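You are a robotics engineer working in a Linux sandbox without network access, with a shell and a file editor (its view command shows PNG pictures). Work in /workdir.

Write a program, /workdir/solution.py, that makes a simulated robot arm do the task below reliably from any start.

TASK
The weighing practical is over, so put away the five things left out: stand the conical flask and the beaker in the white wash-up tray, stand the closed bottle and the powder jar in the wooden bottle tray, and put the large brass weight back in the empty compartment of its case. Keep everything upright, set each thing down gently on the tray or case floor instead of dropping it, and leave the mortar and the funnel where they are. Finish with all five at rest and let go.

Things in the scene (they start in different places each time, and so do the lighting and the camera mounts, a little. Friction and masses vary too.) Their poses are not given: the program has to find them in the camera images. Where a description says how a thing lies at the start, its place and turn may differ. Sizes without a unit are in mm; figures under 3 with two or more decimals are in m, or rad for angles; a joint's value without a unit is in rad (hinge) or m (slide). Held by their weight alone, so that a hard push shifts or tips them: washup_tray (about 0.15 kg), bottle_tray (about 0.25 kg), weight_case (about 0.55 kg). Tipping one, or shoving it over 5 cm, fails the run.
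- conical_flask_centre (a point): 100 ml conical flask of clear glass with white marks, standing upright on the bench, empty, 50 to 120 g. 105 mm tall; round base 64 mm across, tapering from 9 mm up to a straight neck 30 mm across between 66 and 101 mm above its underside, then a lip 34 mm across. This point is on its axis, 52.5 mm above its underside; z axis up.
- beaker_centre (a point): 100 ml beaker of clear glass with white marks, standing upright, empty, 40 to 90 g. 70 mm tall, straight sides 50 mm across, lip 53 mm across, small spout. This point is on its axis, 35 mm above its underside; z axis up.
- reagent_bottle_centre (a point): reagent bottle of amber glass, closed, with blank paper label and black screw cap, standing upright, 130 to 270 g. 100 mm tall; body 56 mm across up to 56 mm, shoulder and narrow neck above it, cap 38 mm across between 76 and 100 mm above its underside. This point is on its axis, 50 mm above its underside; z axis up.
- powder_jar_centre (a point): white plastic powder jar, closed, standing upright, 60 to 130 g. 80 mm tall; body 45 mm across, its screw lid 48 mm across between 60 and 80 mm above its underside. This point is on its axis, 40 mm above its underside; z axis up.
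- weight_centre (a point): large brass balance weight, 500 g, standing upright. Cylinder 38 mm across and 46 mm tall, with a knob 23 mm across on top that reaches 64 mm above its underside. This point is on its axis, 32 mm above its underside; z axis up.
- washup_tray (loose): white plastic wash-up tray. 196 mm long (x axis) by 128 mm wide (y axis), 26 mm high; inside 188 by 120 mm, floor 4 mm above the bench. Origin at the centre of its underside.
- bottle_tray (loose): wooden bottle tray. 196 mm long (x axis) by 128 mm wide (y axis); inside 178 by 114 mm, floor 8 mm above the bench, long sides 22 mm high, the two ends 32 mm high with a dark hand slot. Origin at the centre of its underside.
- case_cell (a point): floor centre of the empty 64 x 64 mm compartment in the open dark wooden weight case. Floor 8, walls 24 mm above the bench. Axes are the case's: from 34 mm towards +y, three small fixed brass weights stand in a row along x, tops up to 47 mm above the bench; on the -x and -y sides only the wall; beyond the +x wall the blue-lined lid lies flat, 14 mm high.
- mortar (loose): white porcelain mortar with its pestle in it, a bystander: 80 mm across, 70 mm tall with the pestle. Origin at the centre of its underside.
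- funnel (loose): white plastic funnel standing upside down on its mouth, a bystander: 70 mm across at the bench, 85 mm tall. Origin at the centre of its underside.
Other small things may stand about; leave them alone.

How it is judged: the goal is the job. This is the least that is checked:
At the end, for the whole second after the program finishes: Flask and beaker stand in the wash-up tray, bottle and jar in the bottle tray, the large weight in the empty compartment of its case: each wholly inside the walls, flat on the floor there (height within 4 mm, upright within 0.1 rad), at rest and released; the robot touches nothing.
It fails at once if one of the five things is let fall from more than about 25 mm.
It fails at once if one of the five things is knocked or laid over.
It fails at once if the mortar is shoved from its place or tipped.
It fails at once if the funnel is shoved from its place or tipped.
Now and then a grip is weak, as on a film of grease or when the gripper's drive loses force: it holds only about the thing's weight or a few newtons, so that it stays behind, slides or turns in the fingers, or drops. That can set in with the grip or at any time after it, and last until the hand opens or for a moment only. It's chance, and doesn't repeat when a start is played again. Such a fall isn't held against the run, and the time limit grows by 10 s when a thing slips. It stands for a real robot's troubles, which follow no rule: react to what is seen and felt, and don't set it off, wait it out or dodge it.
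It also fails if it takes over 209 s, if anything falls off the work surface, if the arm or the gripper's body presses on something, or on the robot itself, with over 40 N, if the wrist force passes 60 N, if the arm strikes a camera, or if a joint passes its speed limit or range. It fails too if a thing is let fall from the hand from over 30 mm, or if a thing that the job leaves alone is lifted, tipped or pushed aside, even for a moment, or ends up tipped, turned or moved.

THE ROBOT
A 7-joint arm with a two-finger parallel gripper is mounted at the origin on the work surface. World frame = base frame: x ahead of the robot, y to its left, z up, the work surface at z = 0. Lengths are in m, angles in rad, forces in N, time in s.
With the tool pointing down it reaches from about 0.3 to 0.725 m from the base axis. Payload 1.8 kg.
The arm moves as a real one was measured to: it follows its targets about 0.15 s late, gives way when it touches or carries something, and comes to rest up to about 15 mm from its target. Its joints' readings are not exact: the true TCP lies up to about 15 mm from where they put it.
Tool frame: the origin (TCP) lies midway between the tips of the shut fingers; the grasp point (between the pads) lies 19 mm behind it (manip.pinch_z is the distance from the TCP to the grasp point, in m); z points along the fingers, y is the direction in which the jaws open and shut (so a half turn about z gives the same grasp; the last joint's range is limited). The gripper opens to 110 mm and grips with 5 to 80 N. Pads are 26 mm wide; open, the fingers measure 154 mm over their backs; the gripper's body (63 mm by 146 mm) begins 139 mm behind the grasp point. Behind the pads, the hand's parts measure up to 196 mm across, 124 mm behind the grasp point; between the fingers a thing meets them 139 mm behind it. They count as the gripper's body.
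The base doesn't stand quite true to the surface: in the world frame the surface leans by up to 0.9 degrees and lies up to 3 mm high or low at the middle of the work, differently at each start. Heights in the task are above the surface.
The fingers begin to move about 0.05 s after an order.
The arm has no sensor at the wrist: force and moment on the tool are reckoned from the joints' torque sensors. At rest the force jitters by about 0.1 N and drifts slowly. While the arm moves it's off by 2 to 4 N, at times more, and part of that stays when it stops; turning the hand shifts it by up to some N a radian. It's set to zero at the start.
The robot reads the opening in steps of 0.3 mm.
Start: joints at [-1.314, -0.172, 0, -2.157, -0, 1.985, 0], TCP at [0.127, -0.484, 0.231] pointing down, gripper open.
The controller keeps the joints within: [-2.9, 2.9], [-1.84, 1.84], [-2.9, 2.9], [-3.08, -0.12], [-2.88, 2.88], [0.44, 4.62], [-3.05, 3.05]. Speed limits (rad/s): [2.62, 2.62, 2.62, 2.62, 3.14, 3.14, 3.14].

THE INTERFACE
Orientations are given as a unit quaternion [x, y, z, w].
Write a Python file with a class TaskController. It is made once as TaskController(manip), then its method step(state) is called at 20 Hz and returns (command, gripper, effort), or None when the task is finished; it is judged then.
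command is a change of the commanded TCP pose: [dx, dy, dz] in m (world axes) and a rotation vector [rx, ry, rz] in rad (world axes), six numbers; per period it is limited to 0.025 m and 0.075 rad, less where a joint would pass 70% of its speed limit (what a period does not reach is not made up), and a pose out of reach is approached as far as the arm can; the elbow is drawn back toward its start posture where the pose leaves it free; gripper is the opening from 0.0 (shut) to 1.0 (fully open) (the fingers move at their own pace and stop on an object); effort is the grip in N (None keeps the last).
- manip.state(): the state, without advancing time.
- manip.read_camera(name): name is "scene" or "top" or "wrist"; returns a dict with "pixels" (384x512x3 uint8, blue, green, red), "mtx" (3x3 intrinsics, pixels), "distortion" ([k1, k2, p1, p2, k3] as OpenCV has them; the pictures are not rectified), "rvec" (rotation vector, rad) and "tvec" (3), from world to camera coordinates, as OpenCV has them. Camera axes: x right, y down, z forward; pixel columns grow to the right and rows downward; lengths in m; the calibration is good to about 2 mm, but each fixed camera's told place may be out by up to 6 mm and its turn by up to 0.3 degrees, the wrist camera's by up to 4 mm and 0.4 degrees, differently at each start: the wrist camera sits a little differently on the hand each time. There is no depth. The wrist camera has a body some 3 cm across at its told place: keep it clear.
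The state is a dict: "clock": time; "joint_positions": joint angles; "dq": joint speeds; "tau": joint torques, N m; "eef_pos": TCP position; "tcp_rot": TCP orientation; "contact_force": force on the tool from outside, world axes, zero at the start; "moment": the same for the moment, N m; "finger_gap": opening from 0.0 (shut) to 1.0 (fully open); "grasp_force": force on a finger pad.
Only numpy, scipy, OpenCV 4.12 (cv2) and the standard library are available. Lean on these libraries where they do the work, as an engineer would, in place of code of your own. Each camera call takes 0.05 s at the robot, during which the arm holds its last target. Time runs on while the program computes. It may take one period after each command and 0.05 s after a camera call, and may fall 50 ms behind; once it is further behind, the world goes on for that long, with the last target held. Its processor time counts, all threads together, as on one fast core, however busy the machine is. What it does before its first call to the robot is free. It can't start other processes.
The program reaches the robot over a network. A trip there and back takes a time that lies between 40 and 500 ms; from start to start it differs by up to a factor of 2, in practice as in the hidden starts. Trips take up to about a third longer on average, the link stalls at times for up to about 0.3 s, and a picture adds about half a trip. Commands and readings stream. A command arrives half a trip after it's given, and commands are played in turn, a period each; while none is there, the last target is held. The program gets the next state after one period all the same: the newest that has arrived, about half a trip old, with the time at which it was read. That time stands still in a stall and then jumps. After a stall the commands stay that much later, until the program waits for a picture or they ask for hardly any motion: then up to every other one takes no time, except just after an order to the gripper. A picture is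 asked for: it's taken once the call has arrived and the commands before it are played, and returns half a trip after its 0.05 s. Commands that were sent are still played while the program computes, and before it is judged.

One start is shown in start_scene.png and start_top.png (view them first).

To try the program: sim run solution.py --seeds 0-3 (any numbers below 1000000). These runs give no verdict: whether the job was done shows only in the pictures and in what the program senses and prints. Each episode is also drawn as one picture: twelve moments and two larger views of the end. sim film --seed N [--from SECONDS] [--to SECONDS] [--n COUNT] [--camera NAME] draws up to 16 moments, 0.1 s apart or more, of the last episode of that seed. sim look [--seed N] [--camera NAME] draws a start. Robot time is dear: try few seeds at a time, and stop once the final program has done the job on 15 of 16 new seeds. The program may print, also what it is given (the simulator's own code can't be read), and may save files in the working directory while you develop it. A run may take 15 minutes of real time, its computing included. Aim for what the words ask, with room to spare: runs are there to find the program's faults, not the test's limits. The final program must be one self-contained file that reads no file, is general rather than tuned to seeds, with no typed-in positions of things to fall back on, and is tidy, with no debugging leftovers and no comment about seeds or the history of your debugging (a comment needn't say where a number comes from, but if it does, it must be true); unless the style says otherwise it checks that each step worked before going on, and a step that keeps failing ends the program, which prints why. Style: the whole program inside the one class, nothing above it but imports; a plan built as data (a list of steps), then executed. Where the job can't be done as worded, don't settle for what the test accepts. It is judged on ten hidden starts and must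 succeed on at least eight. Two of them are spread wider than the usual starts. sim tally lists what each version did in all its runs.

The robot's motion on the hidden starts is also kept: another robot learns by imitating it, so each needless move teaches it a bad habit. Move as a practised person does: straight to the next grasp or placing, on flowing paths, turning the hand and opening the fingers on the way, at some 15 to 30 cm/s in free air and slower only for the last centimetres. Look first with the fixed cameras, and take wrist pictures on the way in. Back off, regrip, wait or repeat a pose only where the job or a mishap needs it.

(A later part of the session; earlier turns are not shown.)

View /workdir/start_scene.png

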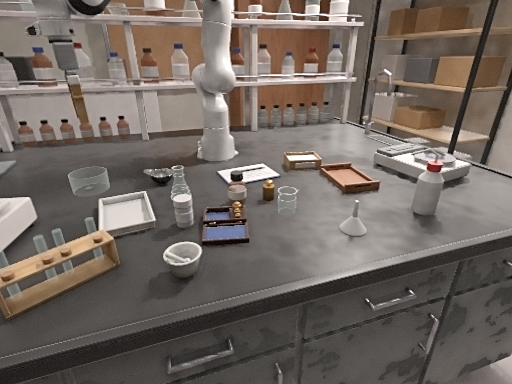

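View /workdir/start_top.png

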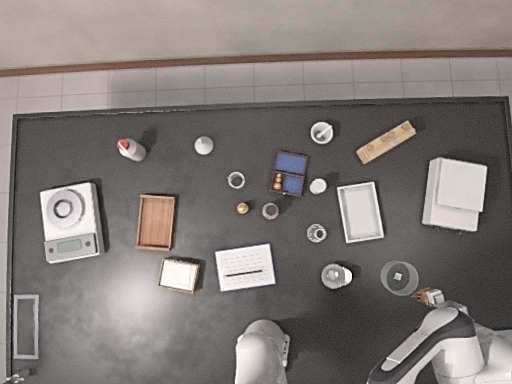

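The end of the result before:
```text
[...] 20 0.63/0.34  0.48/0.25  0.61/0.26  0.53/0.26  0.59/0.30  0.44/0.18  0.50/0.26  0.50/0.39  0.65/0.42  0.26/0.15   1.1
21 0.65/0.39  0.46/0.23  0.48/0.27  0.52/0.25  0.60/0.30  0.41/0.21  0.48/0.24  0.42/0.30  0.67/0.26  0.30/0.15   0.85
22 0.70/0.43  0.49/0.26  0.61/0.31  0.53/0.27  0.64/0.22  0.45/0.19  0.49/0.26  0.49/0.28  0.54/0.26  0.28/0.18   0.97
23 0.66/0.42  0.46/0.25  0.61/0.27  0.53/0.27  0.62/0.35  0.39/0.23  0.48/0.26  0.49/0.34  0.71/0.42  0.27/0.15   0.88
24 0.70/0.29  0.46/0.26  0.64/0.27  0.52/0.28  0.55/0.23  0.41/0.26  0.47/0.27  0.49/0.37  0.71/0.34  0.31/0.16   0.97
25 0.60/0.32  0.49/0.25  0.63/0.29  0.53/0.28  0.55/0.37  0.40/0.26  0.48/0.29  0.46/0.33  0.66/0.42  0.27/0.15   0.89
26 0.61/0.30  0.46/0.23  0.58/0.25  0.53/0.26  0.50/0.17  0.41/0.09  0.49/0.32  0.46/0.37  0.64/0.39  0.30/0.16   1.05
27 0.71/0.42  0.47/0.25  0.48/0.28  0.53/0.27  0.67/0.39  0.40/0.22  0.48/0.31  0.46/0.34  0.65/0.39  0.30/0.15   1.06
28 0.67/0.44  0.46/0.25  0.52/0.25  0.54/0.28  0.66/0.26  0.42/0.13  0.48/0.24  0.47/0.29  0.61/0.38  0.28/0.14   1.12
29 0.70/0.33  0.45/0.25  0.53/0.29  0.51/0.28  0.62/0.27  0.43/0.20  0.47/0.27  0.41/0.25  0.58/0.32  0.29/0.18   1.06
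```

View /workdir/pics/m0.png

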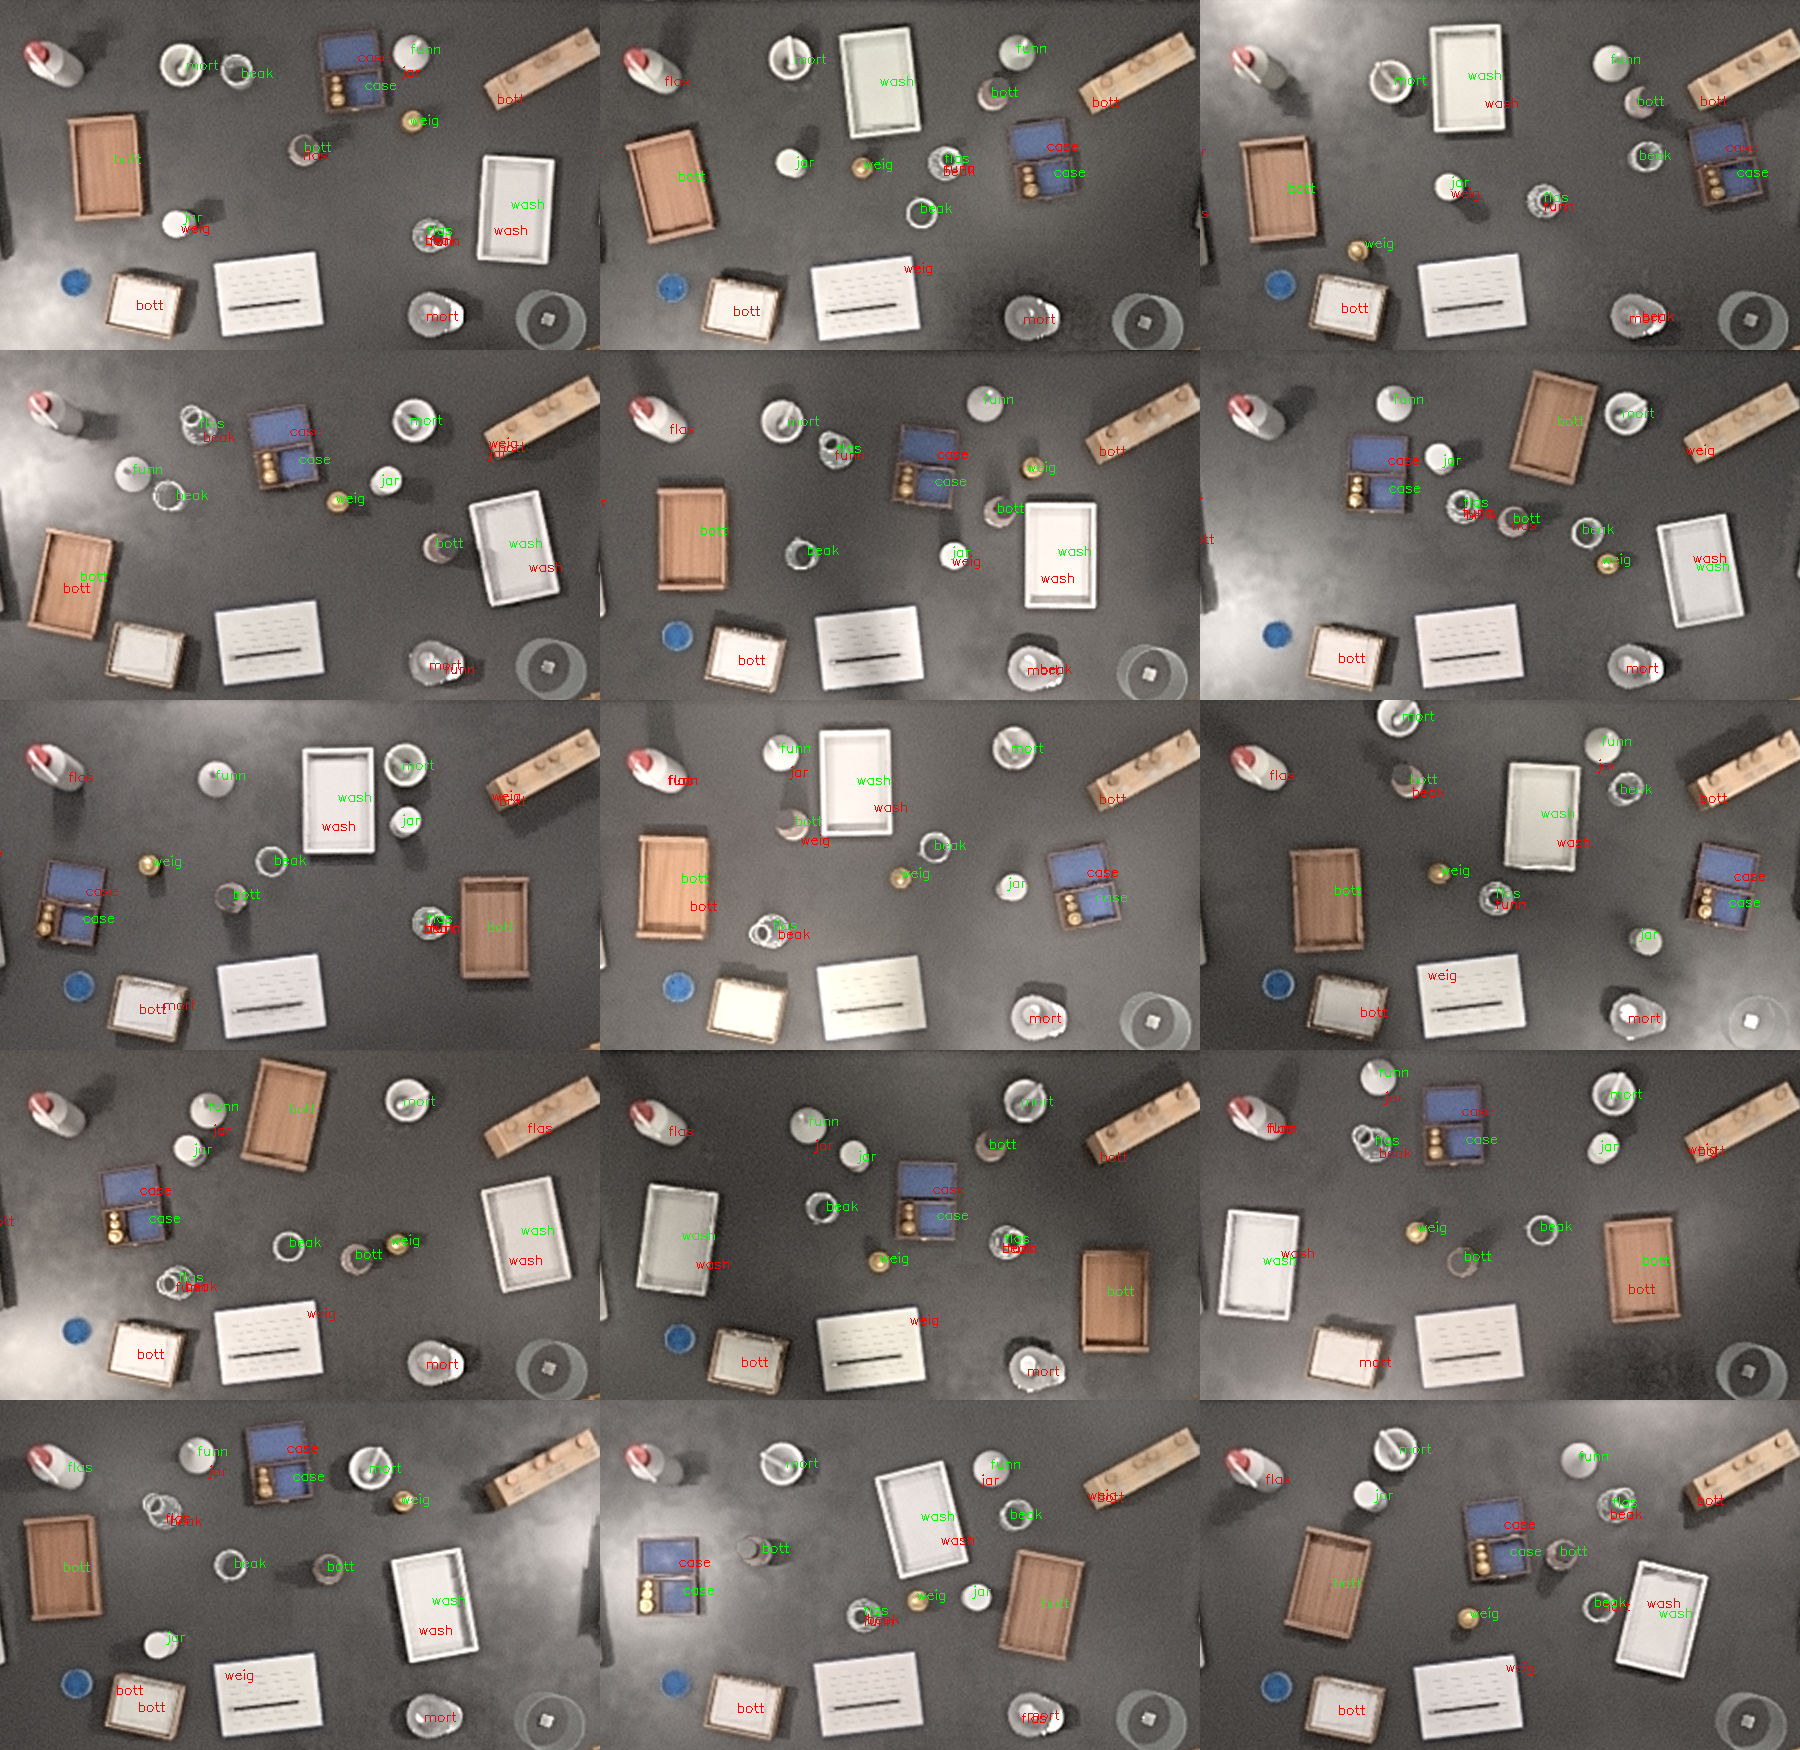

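```bash
cd /workdir; cat > solution.py <<'E'
import itertools

import cv2
import numpy as np
from scipy.spatial import ConvexHull
from scipy.spatial.transform import Rotation


class TaskController:
    """Puts away the flask, beaker, bottle, jar and weight after a weighing practical.

    The top camera finds everything by its outlines, a list of pick and place steps is planned,
    and each step corrects its aim with one wrist picture and checks its result by feel.
    A pose is [x, y, z, yaw]; a thing's z is that of its underside. Outlines are in mm, the rest in SI units.
    """

    # tcp: height of the finger tips above the underside when held; slot: place along the container's x axis.
    THINGS = {
        "flask": dict(home="washup_tray", slot=-0.039, radius=0.032, height=0.105, width=0.034, tcp=0.072, kg=0.085),
        "beaker": dict(home="washup_tray", slot=0.043, radius=0.027, height=0.070, width=0.053, tcp=0.038, kg=0.065),
        "bottle": dict(home="bottle_tray", slot=-0.037, radius=0.028, height=0.100, width=0.038, tcp=0.070, kg=0.2),
        "jar": dict(home="bottle_tray", slot=0.039, radius=0.024, height=0.080, width=0.048, tcp=0.048, kg=0.095),
        "weight": dict(home="case", slot=0.0, radius=0.019, height=0.064, width=0.038, tcp=0.022, kg=0.5),
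    }
    # turn: the hand's yaw relative to the container; room: free play on each side of a thing standing in it.
    CONTAINERS = {
        "washup_tray": dict(floor=0.004, turn=0.0, room=0.018),
        "bottle_tray": dict(floor=0.008, turn=0.0, room=0.018),
        "case": dict(floor=0.008, turn=np.pi / 2, room=0.012),
    }

    # A shape is a circle's radius or a rectangle (x0, x1, y0, y1). Bodies are lists of (height, shape).
    TRAY = (-98, 98, -64, 64)
    BODIES = {
        "flask": [(10, 32), (40, 25), (105, 17)],
        "beaker": [(70, 28)],
        "bottle": [(65, 28), (100, 19)],
        "jar": [(80, 24)],
        "weight": [(46, 19), (64, 12)],
        "mortar": [(70, 44)],
        "funnel": [(15, 35), (40, 20), (85, 6)],
        "washup_tray": [(26, TRAY)],
        "bottle_tray": [(32, TRAY)],
        "case": [(24, (-38, 38, -38, 78)), (14, (38, 116, -38, 78)), (47, (-32, 32, 38, 70))],
    }

    # Looks are lists of (channel, kind, height, shape). The channel is stronger "in"side or "out"side the
    # shape, or on its "line", or is "flat" across it. The survey searches in the order of FAR_LOOKS.
    CASE_LOOKS = [("blue", "in", 12, (-32, 32, -32, 32)), ("blue", "in", 8, (46, 110, -32, 72)),
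                  ("red", "in", 24, (-38, 38, -38, 78))]
    FAR_LOOKS = {
        "bottle_tray": [("red", "in", 24, TRAY)],
        "case": CASE_LOOKS,
        "washup_tray": [("light", "in", 26, (-99, 99, -65, 65)), ("light", "line", 26, (-96, 96, -62, 62))],
        "weight": [("gold", "in", 46, 19), ("light", "in", 46, 19)],
        "beaker": [("light", "line", 69.5, 26.3), ("light", "out", 69.5, 21.5), ("blue", "flat", 69.5, 21.5)],
        "mortar": [("light", "in", 42, 40), ("light", "line", 42, 37)],
        "jar": [("light", "in", 80, 24), ("light", "in", 70, 25), ("light", "flat", 80, 14)],
        "flask": [("light", "out", 104, 12.5), ("light", "in", 6, 34), ("light", "line", 104, 16.5),
                  ("red", "flat", 104, 16.5)],
        "funnel": [("light", "in", 1, 35), ("light", "in", 1, 36), ("light", "flat", 8, 25)],
        "bottle": [("red", "in", 54, 28), ("red", "out", 100, 18), ("light", "out", 100, 19),
                   ("light", "in", 30, 29), ("gold", "flat", 54, 28)],
    }
    NEAR_LOOKS = {
        "bottle_tray": [("red", "in", 24, TRAY)],
        "case": CASE_LOOKS,
        "washup_tray": [("light", "in", 26, TRAY)],
        "weight": [("gold", "in", 46, 19), ("light", "in", 46, 19)],
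        "beaker": [("light", "line", 69.5, 26.3)],
        "jar": [("light", "in", 80, 24)],
        "flask": [("light", "line", 104, 16.8), ("light", "line", 4, 31.7)],
        "bottle": [("red", "in", 52, 28), ("red", "out", 100, 19), ("light", "in", 15, 28)],
    }
    CONTRAST = {"light": 25, "red": 8, "gold": 20, "blue": 20}
    MIN_SCORE = 0.1

    # Arm model, for cancelling joint friction: modified DH rows (a, d, sin alpha), stiffnesses, friction in N m.
    LINKS = [(0, 0.333, 0), (0, 0, -1), (0, 0.316, 1), (0.0825, 0, 1), (-0.0825, 0.384, -1), (0, 0, 1), (0.088, 0, 1)]
    FLANGE, TOOL = 0.107, 0.3483
    JOINT_STIFFNESS = np.diag([40.0, 30, 50, 25, 35, 25, 10])
    FLANGE_STIFFNESS = np.diag([750.0, 750, 750, 15, 15, 15])
    FRICTION = np.array([0.7, 1.1, 0.7, 1.0, 0.8, 0.85, 0.37])
    ELBOW_RETURN = 0.3

    PERIOD = 0.05
    FREE_SPEED, NEAR_SPEED, TOUCH_SPEED, TURN_SPEED = 0.27, 0.15, 0.025, 1.0
    REACH = 0.78
    FULL_GAP = 0.110
    FINGER_ROOM = 0.019
    GRIP_FORCE = 35.0
    HEADROOM = 0.03
    CLUTTER_HEIGHT = 0.08
    MAX_TRIES = 4

    class Mishap(Exception):
        """A step did not work."""

    def __init__(self, manip):
        self.manip = manip
        self.state = None
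        self.script = self.run()
        self.gap = self.FULL_GAP
        self.held = None
        self.hold = np.zeros(3)
        self.rubbing = np.zeros(7)
        self.poses = {}
        self.bias = np.zeros(3)
        self.clutter = np.zeros((0, 3))

    def step(self, state):
        self.state = state
        command = next(self.script, None)
        return None if command is None else (command, self.gap / self.FULL_GAP, self.GRIP_FORCE)

    # ---------------------------------------------------------------- plan and execution

    def run(self):
        self.calibrate()
        try:
            self.survey()
            yield from self.execute(self.make_plan())
            print("All five things are put away.")
        except self.Mishap as reason:
            print(f"Giving up: {reason}")

    def make_plan(self):
        """The steps, in the order with the least empty travel that leaves the fingers room at each pick."""
        yaws = np.linspace(0, np.pi, 18, endpoint=False)
        room = {(name, other): self.finger_room(name, self.poses[name], yaws, self.body(other))
                for name in self.THINGS for other in self.poses if other != name}

        def cost(order):
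            here, total = self.aim, 0.0
            for i, name in enumerate(order):
                around = [room[name, other] for other in self.poses if other not in order[:i + 1]]
                total += np.linalg.norm(self.poses[name][:2] - here[:2])
                total += 30 * max(0.0, 0.015 - np.min(around, axis=0).max())
                here = self.slot(name)
            return total

        order = min(itertools.permutations(self.THINGS), key=cost)
        return [(action, name) for name in order for action in ("pick", "place")] + [("withdraw", order[-1])]

    def execute(self, plan):
        """Runs the steps. One that fails is tried again, after finding and picking the thing anew if it is lost."""
        failures = dict.fromkeys(self.THINGS, 0)
        while plan:
            action, name = plan[0]
            try:
                yield from getattr(self, action)(name)
                plan.pop(0)
            except self.Mishap as reason:
                print(f"{action} {name} failed at {self.state['clock']:.1f} s: {reason}")
                failures[name] += 1
                if failures[name] >= self.MAX_TRIES:
                    raise self.Mishap(f"{action} {name} keeps failing ({reason})")
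                if action == "place" and not self.held:
                    plan[:0] = [("find", name), ("pick", name)]

    # ---------------------------------------------------------------- steps

    def pick(self, name):
        thing = self.THINGS[name]
        opening = thing["width"] + 2 * self.FINGER_ROOM
        yaw = self.pick_yaw(name)
        above = self.poses[name][:3] + self.bias + [0, 0, thing["height"] + self.HEADROOM]
        yield from self.travel(np.r_[above, yaw], opening)
        seen = self.sight(self.wrist_view(), name)

        grasp = np.r_[seen[:2], seen[2] + thing["tcp"], yaw]
        lined_up = np.r_[seen[:2], seen[2] + thing["height"] + 0.015, yaw]
        unloaded = self.state["contact_force"][2]
        for command in self.glide([(lined_up, self.NEAR_SPEED), (grasp, self.NEAR_SPEED)]):
            if self.state["contact_force"][2] > unloaded + 10:
                raise self.Mishap("the fingers met something on the way down")
            yield command
        yield from self.settle(grasp, 0.004)
        yield from self.close(thing["width"])
        self.held = name
        self.hold = self.upright(self.aim[3]).inv().apply(seen[:3] - self.state["eef_pos"])
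        self.hold[1] = 0.0

    def place(self, name):
        thing = self.THINGS[name]
        home = self.CONTAINERS[thing["home"]]
        yaw = self.place_yaw(name, self.aim[3])
        above = self.slot(name) + self.bias + [0, 0, self.HEADROOM] - self.upright(yaw).apply(self.hold)
        yield from self.carrying(self.travel(np.r_[above, yaw]))
        view = self.wrist_view()
        seen = self.sight(self.blanked(view, [self.held_corners()]), thing["home"])

        goal = np.r_[self.slot(name, seen) - self.upright(yaw).apply(self.hold), yaw]
        yield from self.carrying(self.set_down(goal))
        self.held = None
        self.poses[name] = np.r_[self.slot(name), 0.0]
        yield from self.open(thing["width"] + 2 * home["room"])

    def find(self, name):
        raise self.Mishap("lost")
        yield

    def withdraw(self, name):
        clear = np.r_[self.aim[:2], self.poses[name][2] + self.THINGS[name]["height"] + 2 * self.HEADROOM, self.aim[3]]
        yield from self.glide([(clear, self.NEAR_SPEED)])
        self.wrist_view()

    # ---------------------------------------------------------------- hand

    def close(self, width):
        """Shuts the fingers gently and checks that they hold something of the given width."""
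        while self.gap > width - 0.008:
            self.gap -= 0.006
            yield self.command(self.aim)
        self.gap = 0.0
        for _ in range(25):
            yield self.command(self.aim)
            if self.state["grasp_force"] > 0.6 * self.GRIP_FORCE:
                break
        gap, force = self.state["finger_gap"] * self.FULL_GAP, self.state["grasp_force"]
        if abs(gap - width) > 0.008 or force < 0.6 * self.GRIP_FORCE:
            yield from self.open(width + 2 * self.FINGER_ROOM)
            raise self.Mishap(f"no firm grip ({gap * 1e3:.0f} mm, {force:.0f} N)")

    def open(self, gap):
        for self.gap in np.linspace(self.state["finger_gap"] * self.FULL_GAP, gap, 5)[1:]:
            yield self.command(self.aim)

    def carrying(self, motion):
        """Passes a motion on for as long as the thing is felt between the fingers."""
        for command in motion:
            yield command
            if self.state["finger_gap"] * self.FULL_GAP < self.THINGS[self.held]["width"] - 0.012:
                self.held = None
                raise self.Mishap("it slipped out of the fingers")

    def set_down(self, goal):
        """Lowers the held thing until the floor is felt to carry it, and checks that this is where the floor is."""
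        touching = self.state["contact_force"][2] + 9.81 * self.THINGS[self.held]["kg"] + 3.0
        up = np.array([0, 0, 1.0, 0])
        legs = [(goal + 0.045 * up, self.NEAR_SPEED), (goal + 0.008 * up, self.NEAR_SPEED),
                (goal - 0.025 * up, self.TOUCH_SPEED)]
        felt = 0
        for command in self.glide(legs):
            yield command
            felt = felt + 1 if self.state["contact_force"][2] > touching else 0
            if felt == 2:
                break
        else:
            raise self.Mishap("no floor was felt")
        self.aim[2] = self.state["eef_pos"][2]
        if self.aim[2] > goal[2] + 0.012:
            raise self.Mishap("it met something above the floor")
        for _ in range(2):
            yield self.command(self.aim)

    # ---------------------------------------------------------------- arm

    @staticmethod
    def upright(yaw):
        """The tool's orientation, pointing down."""
        return Rotation.from_euler("xz", [np.pi, yaw])

    def calibrate(self):
        """Takes the arm's resting pose as its target, and notes how the wrist camera sits on the hand."""
        position, rotation = self.state["eef_pos"], Rotation.from_quat(self.state["tcp_rot"])
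        heading = rotation.apply([1, 0, 0])
        self.aim = np.r_[position, np.arctan2(heading[1], heading[0])]
        self.sent = (position.copy(), rotation)
        camera = self.manip.read_camera("wrist")
        to_camera = Rotation.from_rotvec(camera["rvec"])
        self.tool_in_camera = np.c_[(to_camera * rotation).as_matrix(), to_camera.apply(position) + camera["tvec"]]

    def jacobians(self):
        """The arm's Jacobians at the TCP and at the flange."""
        frame, frames = np.eye(4), []
        for (a, d, sa), angle in zip(self.LINKS, self.state["joint_positions"]):
            c, s, ca = np.cos(angle), np.sin(angle), 1 - abs(sa)
            frame = frame @ [[c, -s, 0, a], [s * ca, c * ca, -sa, -sa * d], [s * sa, c * sa, ca, ca * d], [0, 0, 0, 1]]
            frames.append(frame[:3])
        axes, origins = np.array(frames).transpose(2, 0, 1)[2:]
        return [np.c_[np.cross(axes, origins[-1] + length * axes[-1] - origins), axes].T
                for length in (self.TOOL, self.FLANGE)]

    def command(self, aim):
        """The command that takes the hand to a pose: it leads by what friction and the load hold the arm back."""
        tcp, flange = self.jacobians()
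        move, inverse = aim - self.aim, np.linalg.pinv(tcp, rcond=0.01)
        free = np.eye(7)[2] - inverse @ tcp[:, 2]
        turns = inverse @ np.r_[move[:3], 0, 0, move[3]]
        turns -= free / free[2] * self.ELBOW_RETURN * self.PERIOD * self.state["joint_positions"][2]
        self.rubbing += np.clip(np.clip(self.rubbing + turns / 0.003, -1, 1) - self.rubbing, -0.5, 0.5)
        torque = self.FRICTION * self.rubbing
        if self.held:
            torque = torque + tcp[2] * 9.81 * self.THINGS[self.held]["kg"]
        lead = tcp @ np.linalg.solve(self.JOINT_STIFFNESS + flange.T @ self.FLANGE_STIFFNESS @ flange, torque)

        position, rotation = self.sent
        shift = aim[:3] + lead[:3] - position
        turn = (Rotation.from_rotvec(lead[3:]) * self.upright(aim[3]) * rotation.inv()).as_rotvec()
        shift *= 0.022 / max(0.022, np.linalg.norm(shift))
        turn *= 0.07 / max(0.07, np.linalg.norm(turn))
        self.aim, self.sent = aim.copy(), (position + shift, Rotation.from_rotvec(turn) * rotation)
        return np.r_[shift, turn]

    def glide(self, legs, ease=0.45):
        """Moves through (pose, speed) legs without stopping; corners and speed changes are eased over some time."""
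        points = np.array([self.aim] + [pose for pose, _ in legs])
        moves = np.diff(points, axis=0)
        durations = np.maximum(np.linalg.norm(moves[:, :3], axis=1) / [speed for _, speed in legs],
                               abs(moves[:, 3]) / self.TURN_SPEED)
        times = np.r_[0, np.cumsum(durations + 1e-6)]
        window = np.hanning(round(ease / self.PERIOD) + 2)[1:-1]
        ticks = np.arange(2 - len(window), np.ceil(times[-1] / self.PERIOD) + len(window)) * self.PERIOD
        path = [np.convolve(np.interp(ticks, times, axis), window / window.sum(), "valid") for axis in points.T]
        for pose in np.transpose(path):
            yield self.command(pose)

    def settle(self, goal, tolerance):
        """Lets the arm arrive, and makes up for it if it comes to rest beside the goal."""
        for _ in range(3):
            for tick in range(25):
                error = goal[:3] - self.state["eef_pos"]
                if np.linalg.norm(error[:2]) < tolerance and abs(error[2]) < 1.5 * tolerance:
                    return
                if tick >= 8 and abs(self.state["dq"][[1, 3, 5]]).max() < 0.02:
                    break
                yield self.command(self.aim)
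            yield from self.glide([(self.aim + np.r_[error, 0], self.NEAR_SPEED)], ease=0.2)

    def travel(self, goal, opening=None):
        """Arcs over whatever stands in the way to a point above the goal, turning and opening the hand meanwhile."""
        start = self.aim.copy()
        shares = np.linspace(0, 1, 25)
        line = start + shares[:, None] * (goal - start)
        obstacles = self.obstacles(without=self.held) + self.bias
        distance = np.linalg.norm(line[:, None, :2] - obstacles[:, :2], axis=2)
        lowest = np.where(distance < 0.085, obstacles[:, 2], 0).max(axis=1)
        if self.held:
            below = np.where(distance < self.THINGS[self.held]["radius"] + 0.03, obstacles[:, 2], 0.005).max(axis=1)
            lowest = np.maximum(lowest, below + self.hold[2])
        lowest += self.HEADROOM
        lowest[[0, -1]] = np.maximum(lowest[[0, -1]], [start[2], goal[2]])
        line[:, 2] = lowest
        hull = ConvexHull(np.r_[np.c_[shares, lowest], [[0, -1], [1, -1]]])
        legs = [(line[i], self.FREE_SPEED) for i in sorted(hull.vertices) if i < len(line)]
        for command in self.glide(legs):
            if opening and self.aim[2] > min(lowest[0], lowest[-1]) - 0.01 and np.ptp([self.aim, start], axis=0)[:2].sum() > 0.01:
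                self.gap = opening
            yield command
        self.gap = opening or self.gap

    # ---------------------------------------------------------------- geometry

    @staticmethod
    def outline(shape):
        """Points along a shape, in m, and its outward normals there."""
        if np.isscalar(shape):
            angles = np.linspace(0, 2 * np.pi, 28, endpoint=False)
            normals = np.c_[np.cos(angles), np.sin(angles)]
            return normals * shape / 1e3, normals
        x0, x1, y0, y1 = shape
        corners = np.array([[x0, y0], [x1, y0], [x1, y1], [x0, y1]]) / 1e3
        shares = np.linspace(0.06, 0.94, 12)[:, None]
        points = [corners[i - 1] + shares * (corners[i] - corners[i - 1]) for i in range(4)]
        return np.vstack(points), np.repeat([[-1, 0], [0, -1], [1, 0], [0, 1]], len(shares), axis=0)

    def body(self, name):
        """Points along the upper edges of something on the bench."""
        pose = self.poses[name]
        points = np.vstack([np.insert(self.outline(shape)[0], 2, z / 1e3, axis=1) for z, shape in self.BODIES[name]])
        return Rotation.from_euler("z", pose[3]).apply(points) + pose[:3]

    def obstacles(self, without):
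        return np.vstack([self.clutter] + [self.body(name) for name in self.poses if name != without])

    def covers(self, name, points, margin):
        """Which points lie over something's footprint, or within a margin of it."""
        offsets = Rotation.from_euler("z", -self.poses[name][3]).apply(points[:, :3] - self.poses[name][:3])[:, :2]
        inside = np.zeros(len(points), bool)
        for _, shape in self.BODIES[name]:
            if np.isscalar(shape):
                inside |= np.linalg.norm(offsets, axis=1) < shape / 1e3 + margin
            else:
                low, high = np.reshape(shape, (2, 2)).T / 1e3
                inside |= ((offsets > low - margin) & (offsets < high + margin)).all(axis=1)
        return inside

    def slot(self, name, container=None):
        """Where a thing's underside belongs, given its container's pose (by default the surveyed one)."""
        thing = self.THINGS[name]
        x, y, z, yaw = self.poses[thing["home"]] if container is None else container
        along = np.array([np.cos(yaw), np.sin(yaw)])
        along *= thing["slot"] * np.copysign(1, along @ [x, y])
        return np.array([x + along[0], y + along[1], z + self.CONTAINERS[thing["home"]]["floor"]])

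    def finger_room(self, name, pose, yaws, obstacles):
        """For each yaw, the distance from the obstacles to the open, wedge-shaped fingers around a thing."""
        thing = self.THINGS[name]
        x, y, rise = (obstacles - pose[:3] - [0, 0, thing["tcp"]]).T
        c, s = np.cos(yaws)[:, None], np.sin(yaws)[:, None]
        back = thing["width"] / 2 + self.FINGER_ROOM + np.clip(0.005 + 0.45 * rise, 0.005, 0.043)
        beside, behind = abs(c * x + s * y) - 0.014, abs(c * y - s * x) - back
        across = np.hypot(beside.clip(0), behind.clip(0)) + np.maximum(beside, behind).clip(max=0)
        return np.maximum(across, -rise).min(axis=1)

    def place_yaw(self, name, yaw):
        """The hand's yaw in a thing's container: square to it, and the nearest to a given yaw."""
        home = self.THINGS[name]["home"]
        x, y, _, turn = self.poses[home]
        options = turn + self.CONTAINERS[home]["turn"] + np.pi * np.arange(-2, 3)
        options = options[abs(options - np.arctan2(y, x)) < 2.5]
        return options[abs(options - yaw).argmin()]

    def pick_yaw(self, name):
        """The yaw that leaves the fingers room, with the least turning on the way there and on from there."""
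        pose = self.poses[name]
        yaws = np.arctan2(pose[1], pose[0]) + np.linspace(-2.2, 2.2, 61)
        room = self.finger_room(name, pose, yaws, self.obstacles(without=name))
        onward = np.array([self.place_yaw(name, yaw) for yaw in yaws])
        turning = (yaws - self.aim[3]) ** 2 + (onward - yaws) ** 2
        return yaws[(turning + 0.015 * (1e3 * (0.028 - room).clip(0)) ** 2).argmin()]

    # ---------------------------------------------------------------- vision

    def view(self, name, blur):
        """A camera's picture, rectified and split into brightness and colour channels, with its projection."""
        camera = self.manip.read_camera(name)
        picture = cv2.undistort(camera["pixels"], camera["mtx"], camera["distortion"]).astype(np.float32)
        blue, green, red = cv2.split(cv2.GaussianBlur(picture, (0, 0), blur))
        light = (blue + green + red) / 3
        gain = 120 / (light + 20)
        rotation = Rotation.from_rotvec(camera["rvec"])
        return dict(channels=dict(light=light, red=(red - green) * gain, gold=(green - blue) * gain,
                                  blue=(blue - red) * gain),
                    mtx=camera["mtx"], projection=camera["mtx"] @ np.c_[rotation.as_matrix(), camera["tvec"]],
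                    eye=-rotation.inv().apply(camera["tvec"]))

    def wrist_view(self):
        """The wrist camera's view, without the fingers."""
        view = self.view("wrist", blur=0.9)
        half = (self.THINGS[self.held]["width"] if self.held else self.gap) / 2
        wedge = [(-0.003, 0.004), (0.008, 0.004), (0.03, -0.04), (0.05, -0.1), (0.05, -0.16), (-0.003, -0.16)]
        return self.blanked(view, [[(x, side * (half + y), z) for y, z in wedge for x in (-0.016, 0.016)]
                                   for side in (-1, 1)])

    def held_corners(self):
        """Points in the tool frame that enclose the held thing."""
        thing = self.THINGS[self.held]
        ring = self.outline(thing["radius"] * 1e3 + 6)[0] + self.hold[:2]
        return np.vstack([np.insert(ring, 2, self.hold[2] - z, axis=1) for z in (0, thing["height"])])

    def blanked(self, view, solids):
        """A wrist view in which convex solids, given by points in the tool frame, are blanked out."""
        channels = {name: channel.copy() for name, channel in view["channels"].items()}
        for points in solids:
            pixels = np.insert(points, 3, 1, axis=1) @ (view["mtx"] @ self.tool_in_camera).T
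            hull = cv2.convexHull(np.int32(pixels[:, :2] / pixels[:, 2:]))
            for channel in channels.values():
                cv2.fillConvexPoly(channel, hull, np.nan)
        return dict(view, channels=channels)

    def score(self, view, looks, poses, probe):
        """How well, from -1 to 1, the looks match at each pose; probes lie a given distance each side of a shape."""
        ex, ey, ez, origin = view["projection"].T
        c, s = np.cos(poses[:, 3:]), np.sin(poses[:, 3:])
        axes = [c * ex + s * ey, c * ey - s * ex, poses[:, :3] @ [ex, ey, ez] + origin]
        total = 0.0
        for channel, kind, z, shape in looks:
            plane = np.stack([axes[0].T, axes[1].T, (axes[2] + ez * z / 1e3).T], axis=2).astype(np.float32)
            points, normals = self.outline(shape)

            def sample(offset):
                u, v, depth = plane @ np.insert(points + offset * normals, 2, 1, axis=1).T.astype(np.float32)
                return cv2.remap(view["channels"][channel], u / depth, v / depth, cv2.INTER_LINEAR, borderValue=np.nan)

            inner, outer = sample(-probe), sample(probe)
            if kind == "line":
                contrast = sample(0) - np.maximum(inner, outer)
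            elif kind == "flat":
                contrast = -abs(inner - outer)
            else:
                contrast = inner - outer if kind == "in" else outer - inner
            total += np.nansum(contrast / (abs(contrast) + self.CONTRAST[channel]), axis=1) / len(points)
        return total / len(looks)

    @staticmethod
    def grid(*axes):
        return np.stack(np.meshgrid(*axes), axis=-1).reshape(-1, len(axes)).astype(float)

    def refine(self, view, looks, pose, probe, steps, depth):
        """Climbs to the best matching pose nearby, if asked also along the line of sight. Returns pose and score."""
        ray = pose[:3] + [0, 0, looks[0][2] / 1e3] - view["eye"]
        directions = np.array([[1, 0, 0, 0], [0, 1, 0, 0], [*(4 * ray / ray[2]), 0], [0, 0, 0, 10]])
        three = [-1, 0, 1]
        pattern = self.grid(three, three, three if depth else [0], [0] if np.isscalar(looks[0][3]) else three)
        for size in steps:
            poses = pose + size * pattern @ directions
            scores = self.score(view, looks, poses, probe)
            pose = poses[scores.argmax()]
        return pose, scores.max()

    def search(self, view, name, cells):
        """The best match among the cells in a top view: they are sifted by one cue, then tried in full."""
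        looks = self.FAR_LOOKS[name]
        if name in self.CONTAINERS:
            cells = cells[(np.round(cells[:, :2] / 0.004) % 2 == 0).all(axis=1)]
            radius = looks[0][3][3]
            cue, reach, keep = (*looks[0][:3], 1.25 * radius), 0.55 * radius / 1e3, 400
            turns, probe = np.arange(-np.pi, np.pi, 0.12), 0.008
        else:
            cue, reach, keep, turns, probe = looks[0], 0.005, 3000, [0], 0.005
        sifted = np.concatenate([self.score(view, [cue], part, reach) for part in np.array_split(cells, 4)])
        poses = (cells[np.argsort(-sifted)[:keep], None] + self.grid([0], [0], [0], turns)).reshape(-1, 4)
        best = poses[np.argsort(-self.score(view, looks, poses, probe))[:6]]
        return max((self.refine(view, looks, pose, 0.005, [0.003, 0.002, 0.001], False) for pose in best),
                   key=lambda match: match[1])

    def survey(self):
        """Finds the containers, things and bystanders in the top picture; other sharp edges count as clutter."""
        view = self.view("top", blur=0.5)
        bench = self.grid(np.arange(0.16, 0.9, 0.004), np.arange(-0.72, 0.72, 0.004), [0], [0])
        cells = bench[(np.hypot(*bench.T[:2]) > 0.27) & (np.hypot(*bench.T[:2]) < 0.9)]
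        for name in self.FAR_LOOKS:
            handled = name in self.THINGS or name in self.CONTAINERS
            self.poses[name], score = self.search(view, name, cells[np.hypot(*cells.T[:2]) < self.REACH] if handled else cells)
            if score < self.MIN_SCORE:
                raise self.Mishap(f"the {name} is not to be seen")
            cells = cells[~self.covers(name, cells, 0.016)]

        edges = cv2.Canny(view["channels"]["light"].astype(np.uint8), 120, 200)
        rows, columns = np.nonzero(edges)
        rays = np.c_[columns, rows, np.ones(len(rows))][::2] @ np.linalg.inv(view["projection"][:, :3]).T
        points = view["eye"] + rays * (self.CLUTTER_HEIGHT / 3 - view["eye"][2]) / rays[:, 2:]
        points = points[(points[:, 0] > 0.16) & (np.hypot(*points.T[:2]) < 0.9)]
        for name in self.poses:
            points = points[~self.covers(name, points, 0.02)]
        self.clutter = np.insert(points[:, :2], 2, self.CLUTTER_HEIGHT, axis=1)

    def sight(self, view, name):
        """The pose, as the arm's readings have it, of something surveyed that is now in the wrist view."""
        looks = self.NEAR_LOOKS[name]
        offsets = np.arange(-0.036, 0.037, 0.002)
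        poses = self.poses[name] + np.r_[self.bias, 0] + self.grid(offsets, offsets, [-0.007, 0.007], [0])
        pose = poses[self.score(view, looks, poses, 0.003).argmax()]
        pose, score = self.refine(view, looks, pose, 0.0015, [0.0015, 0.001, 0.001, 0.0005, 0.0005, 0.00025], True)
        if score < self.MIN_SCORE:
            raise self.Mishap(f"the wrist camera does not see the {name}")
        self.bias = (pose - self.poses[name])[:3]
        return pose
E
cat > dev/wrap.py <<'E'

import pickle, os, time
Base = TaskController
class Spy:
    def __init__(s,m,o): s.m=m; s.o=o
    def read_camera(s,n):
        c=s.m.read_camera(n); s.o.pics.append(dict(c,name=n,k=len(s.o.log),held=s.o.held,gap=s.o.gap,hold=s.o.hold.copy())); return c
    def __getattr__(s,a): return getattr(s.m,a)
class TaskController(Base):
    def __init__(s,m):
        s.log=[];s.pics=[];s.ev=[];s.phase='';s.fn='/workdir/data/run_%d_%d.pkl'%(time.time()%1e6,np.random.default_rng().integers(1000));super().__init__(Spy(m,s));print(s.fn)
        np.set_printoptions(precision=1,suppress=True,linewidth=200)
    def save(s): pickle.dump(dict(log=s.log,pics=s.pics,ev=s.ev,poses0=getattr(s,'poses0',None),tic=s.tool_in_camera),open(s.fn,'wb'))
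    def step(s,st):
        r=super().step(st)
        s.log.append(dict(st,aim=s.aim.copy(),sent=s.sent[0].copy(),sentq=s.sent[1].as_quat(),rub=s.rubbing.copy(),gap=s.gap,held=s.held,phase=s.phase))
        if r is None or (s.pics and s.pics[-1]['k']==len(s.log)-1) : s.save()
        return r
    def survey(s):
        super().survey();s.poses0={k:v.copy() for k,v in s.poses.items()}
    def sight(s,v,n,*a):
        b=s.bias.copy();g=s.poses[n]+np.r_[b,0]
        s.ev.append((len(s.pics)-1,n,g))
        p=super().sight(v,n,*a);print('%5.1f'%s.state['clock'],n,p*1e3,'bias',s.bias*1e3,'sc %.2f'%s.score(v,s.NEAR_LOOKS[n],p[None],.0015)[0],end=' | ');return p
    def settle(s,g,t):
        s.phase='settle';k=len(s.log);yield from super().settle(g,t);s.phase='';print('settle',len(s.log)-k,(s.state['eef_pos']-g[:3])*1e3,end=' ')
    def close(s,w):
        s.phase='close';yield from super().close(w);s.phase='';print('gap %.1f F %.0f'%(s.state['finger_gap']*110,s.state['grasp_force']))
    def set_down(s,g):
        s.phase='down';yield from super().set_down(g);s.phase='';print('down',(s.state['eef_pos']-g[:3])*1e3,'hold',s.hold*1e3,'gap %.1f'%(s.state['finger_gap']*110))
E
cat > dev/go.sh <<'E'
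cd /workdir; cat solution.py dev/wrap.py > dev/logged.py; sim run dev/logged.py --seeds $1
E
bash dev/go.sh 0
```

```text
seed 0: ran (50.21 s, 0.53 s of it while the program computed)
  peaks (forces smoothed over 0.04 s; joint_speed as a share of its limit): {'wrist_N': 17.61, 'joint_speed': 0.41}
  printed:
    /workdir/data/run_222600_795.pkl
      2.9 flask [ 375.4 -267.4    4.     0. ] bias [ -4.6 -11.4   4. ] sc 0.43 | settle 4 [-3.5  0.6  2.9] gap 27.9 F 35
      6.3 washup_tray [ 425.1 -434.    17.  3090.9] bias [ -6.9 -13.   17. ] sc 0.55 | down [ -0.3  -0.2 -14.4] hold [ 0.1  0.  67.7] gap 27.9
     10.8 weight [ 599.9 -230.3    8.     0. ] bias [  0.9 -15.3   8. ] sc 0.57 | settle 3 [-2.7  1.1  5.8] gap 34.9 F 35
     14.4 case [ 668.9 -139.7    6.   105.9] bias [-3.1 -9.7  6. ] sc 0.39 | down [-1.7  0.4  2.5] hold [ 0.4  0.  19.3] gap 34.9
     18.2 bottle [548.1 -17.3  26.    0. ] bias [ 1.1 -9.3 26. ] sc 0.29 | settle 4 [-3.1 -1.4  1.2] gap 34.4 F 36
     22.1 bottle_tray [  518.3   373.2    13.  -3046.6] bias [-3.7  0.2 13. ] sc 0.44 | place bottle failed at 23.9 s: it met something above the floor
     24.4 bottle_tray [  517.7   373.8    14.  -3059.1] bias [-4.3  0.8 14. ] sc 0.44 | place bottle failed at 26.0 s: it met something above the floor
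     26.5 bottle_tray [  517.8   373.8    14.  -3061.6] bias [-4.2  0.8 14. ] sc 0.44 | down [ 0.3 -3.6 11.8] hold [ 0.9  0.  64.8] gap 34.7
     29.8 jar [406.2 222.9   4.    0. ] bias [  2.2 -10.1   4. ] sc 0.74 | settle 4 [-2.1 -3.3 -0.2] gap 45.1 F 24
     34.1 bottle_tray [  518.9   371.4    19.  -3061.6] bias [-3.1 -1.6 19. ] sc 0.39 | down [ -2.7  -1.9 -13.3] hold [ 1.6  0.  44.2] gap 44.8
     39.0 beaker [695.2 106.9   6.    0. ] bias [  0.2 -12.1   6. ] sc 0.57 | settle 5 [-2.4 -3.2 -3. ] gap 48.2 F 27
     44.2 washup_tray [ 429.3 -436.4   16.  3093.4] bias [ -2.7 -15.4  16. ] sc 0.53 | down [ -0.6   0.5 -14.8] hold [ 2.   0.  34.5] gap 47.9
    All five things are put away.
seed 0 drawn, picture: /workdir/pics/film_32_0.png
1 run
```

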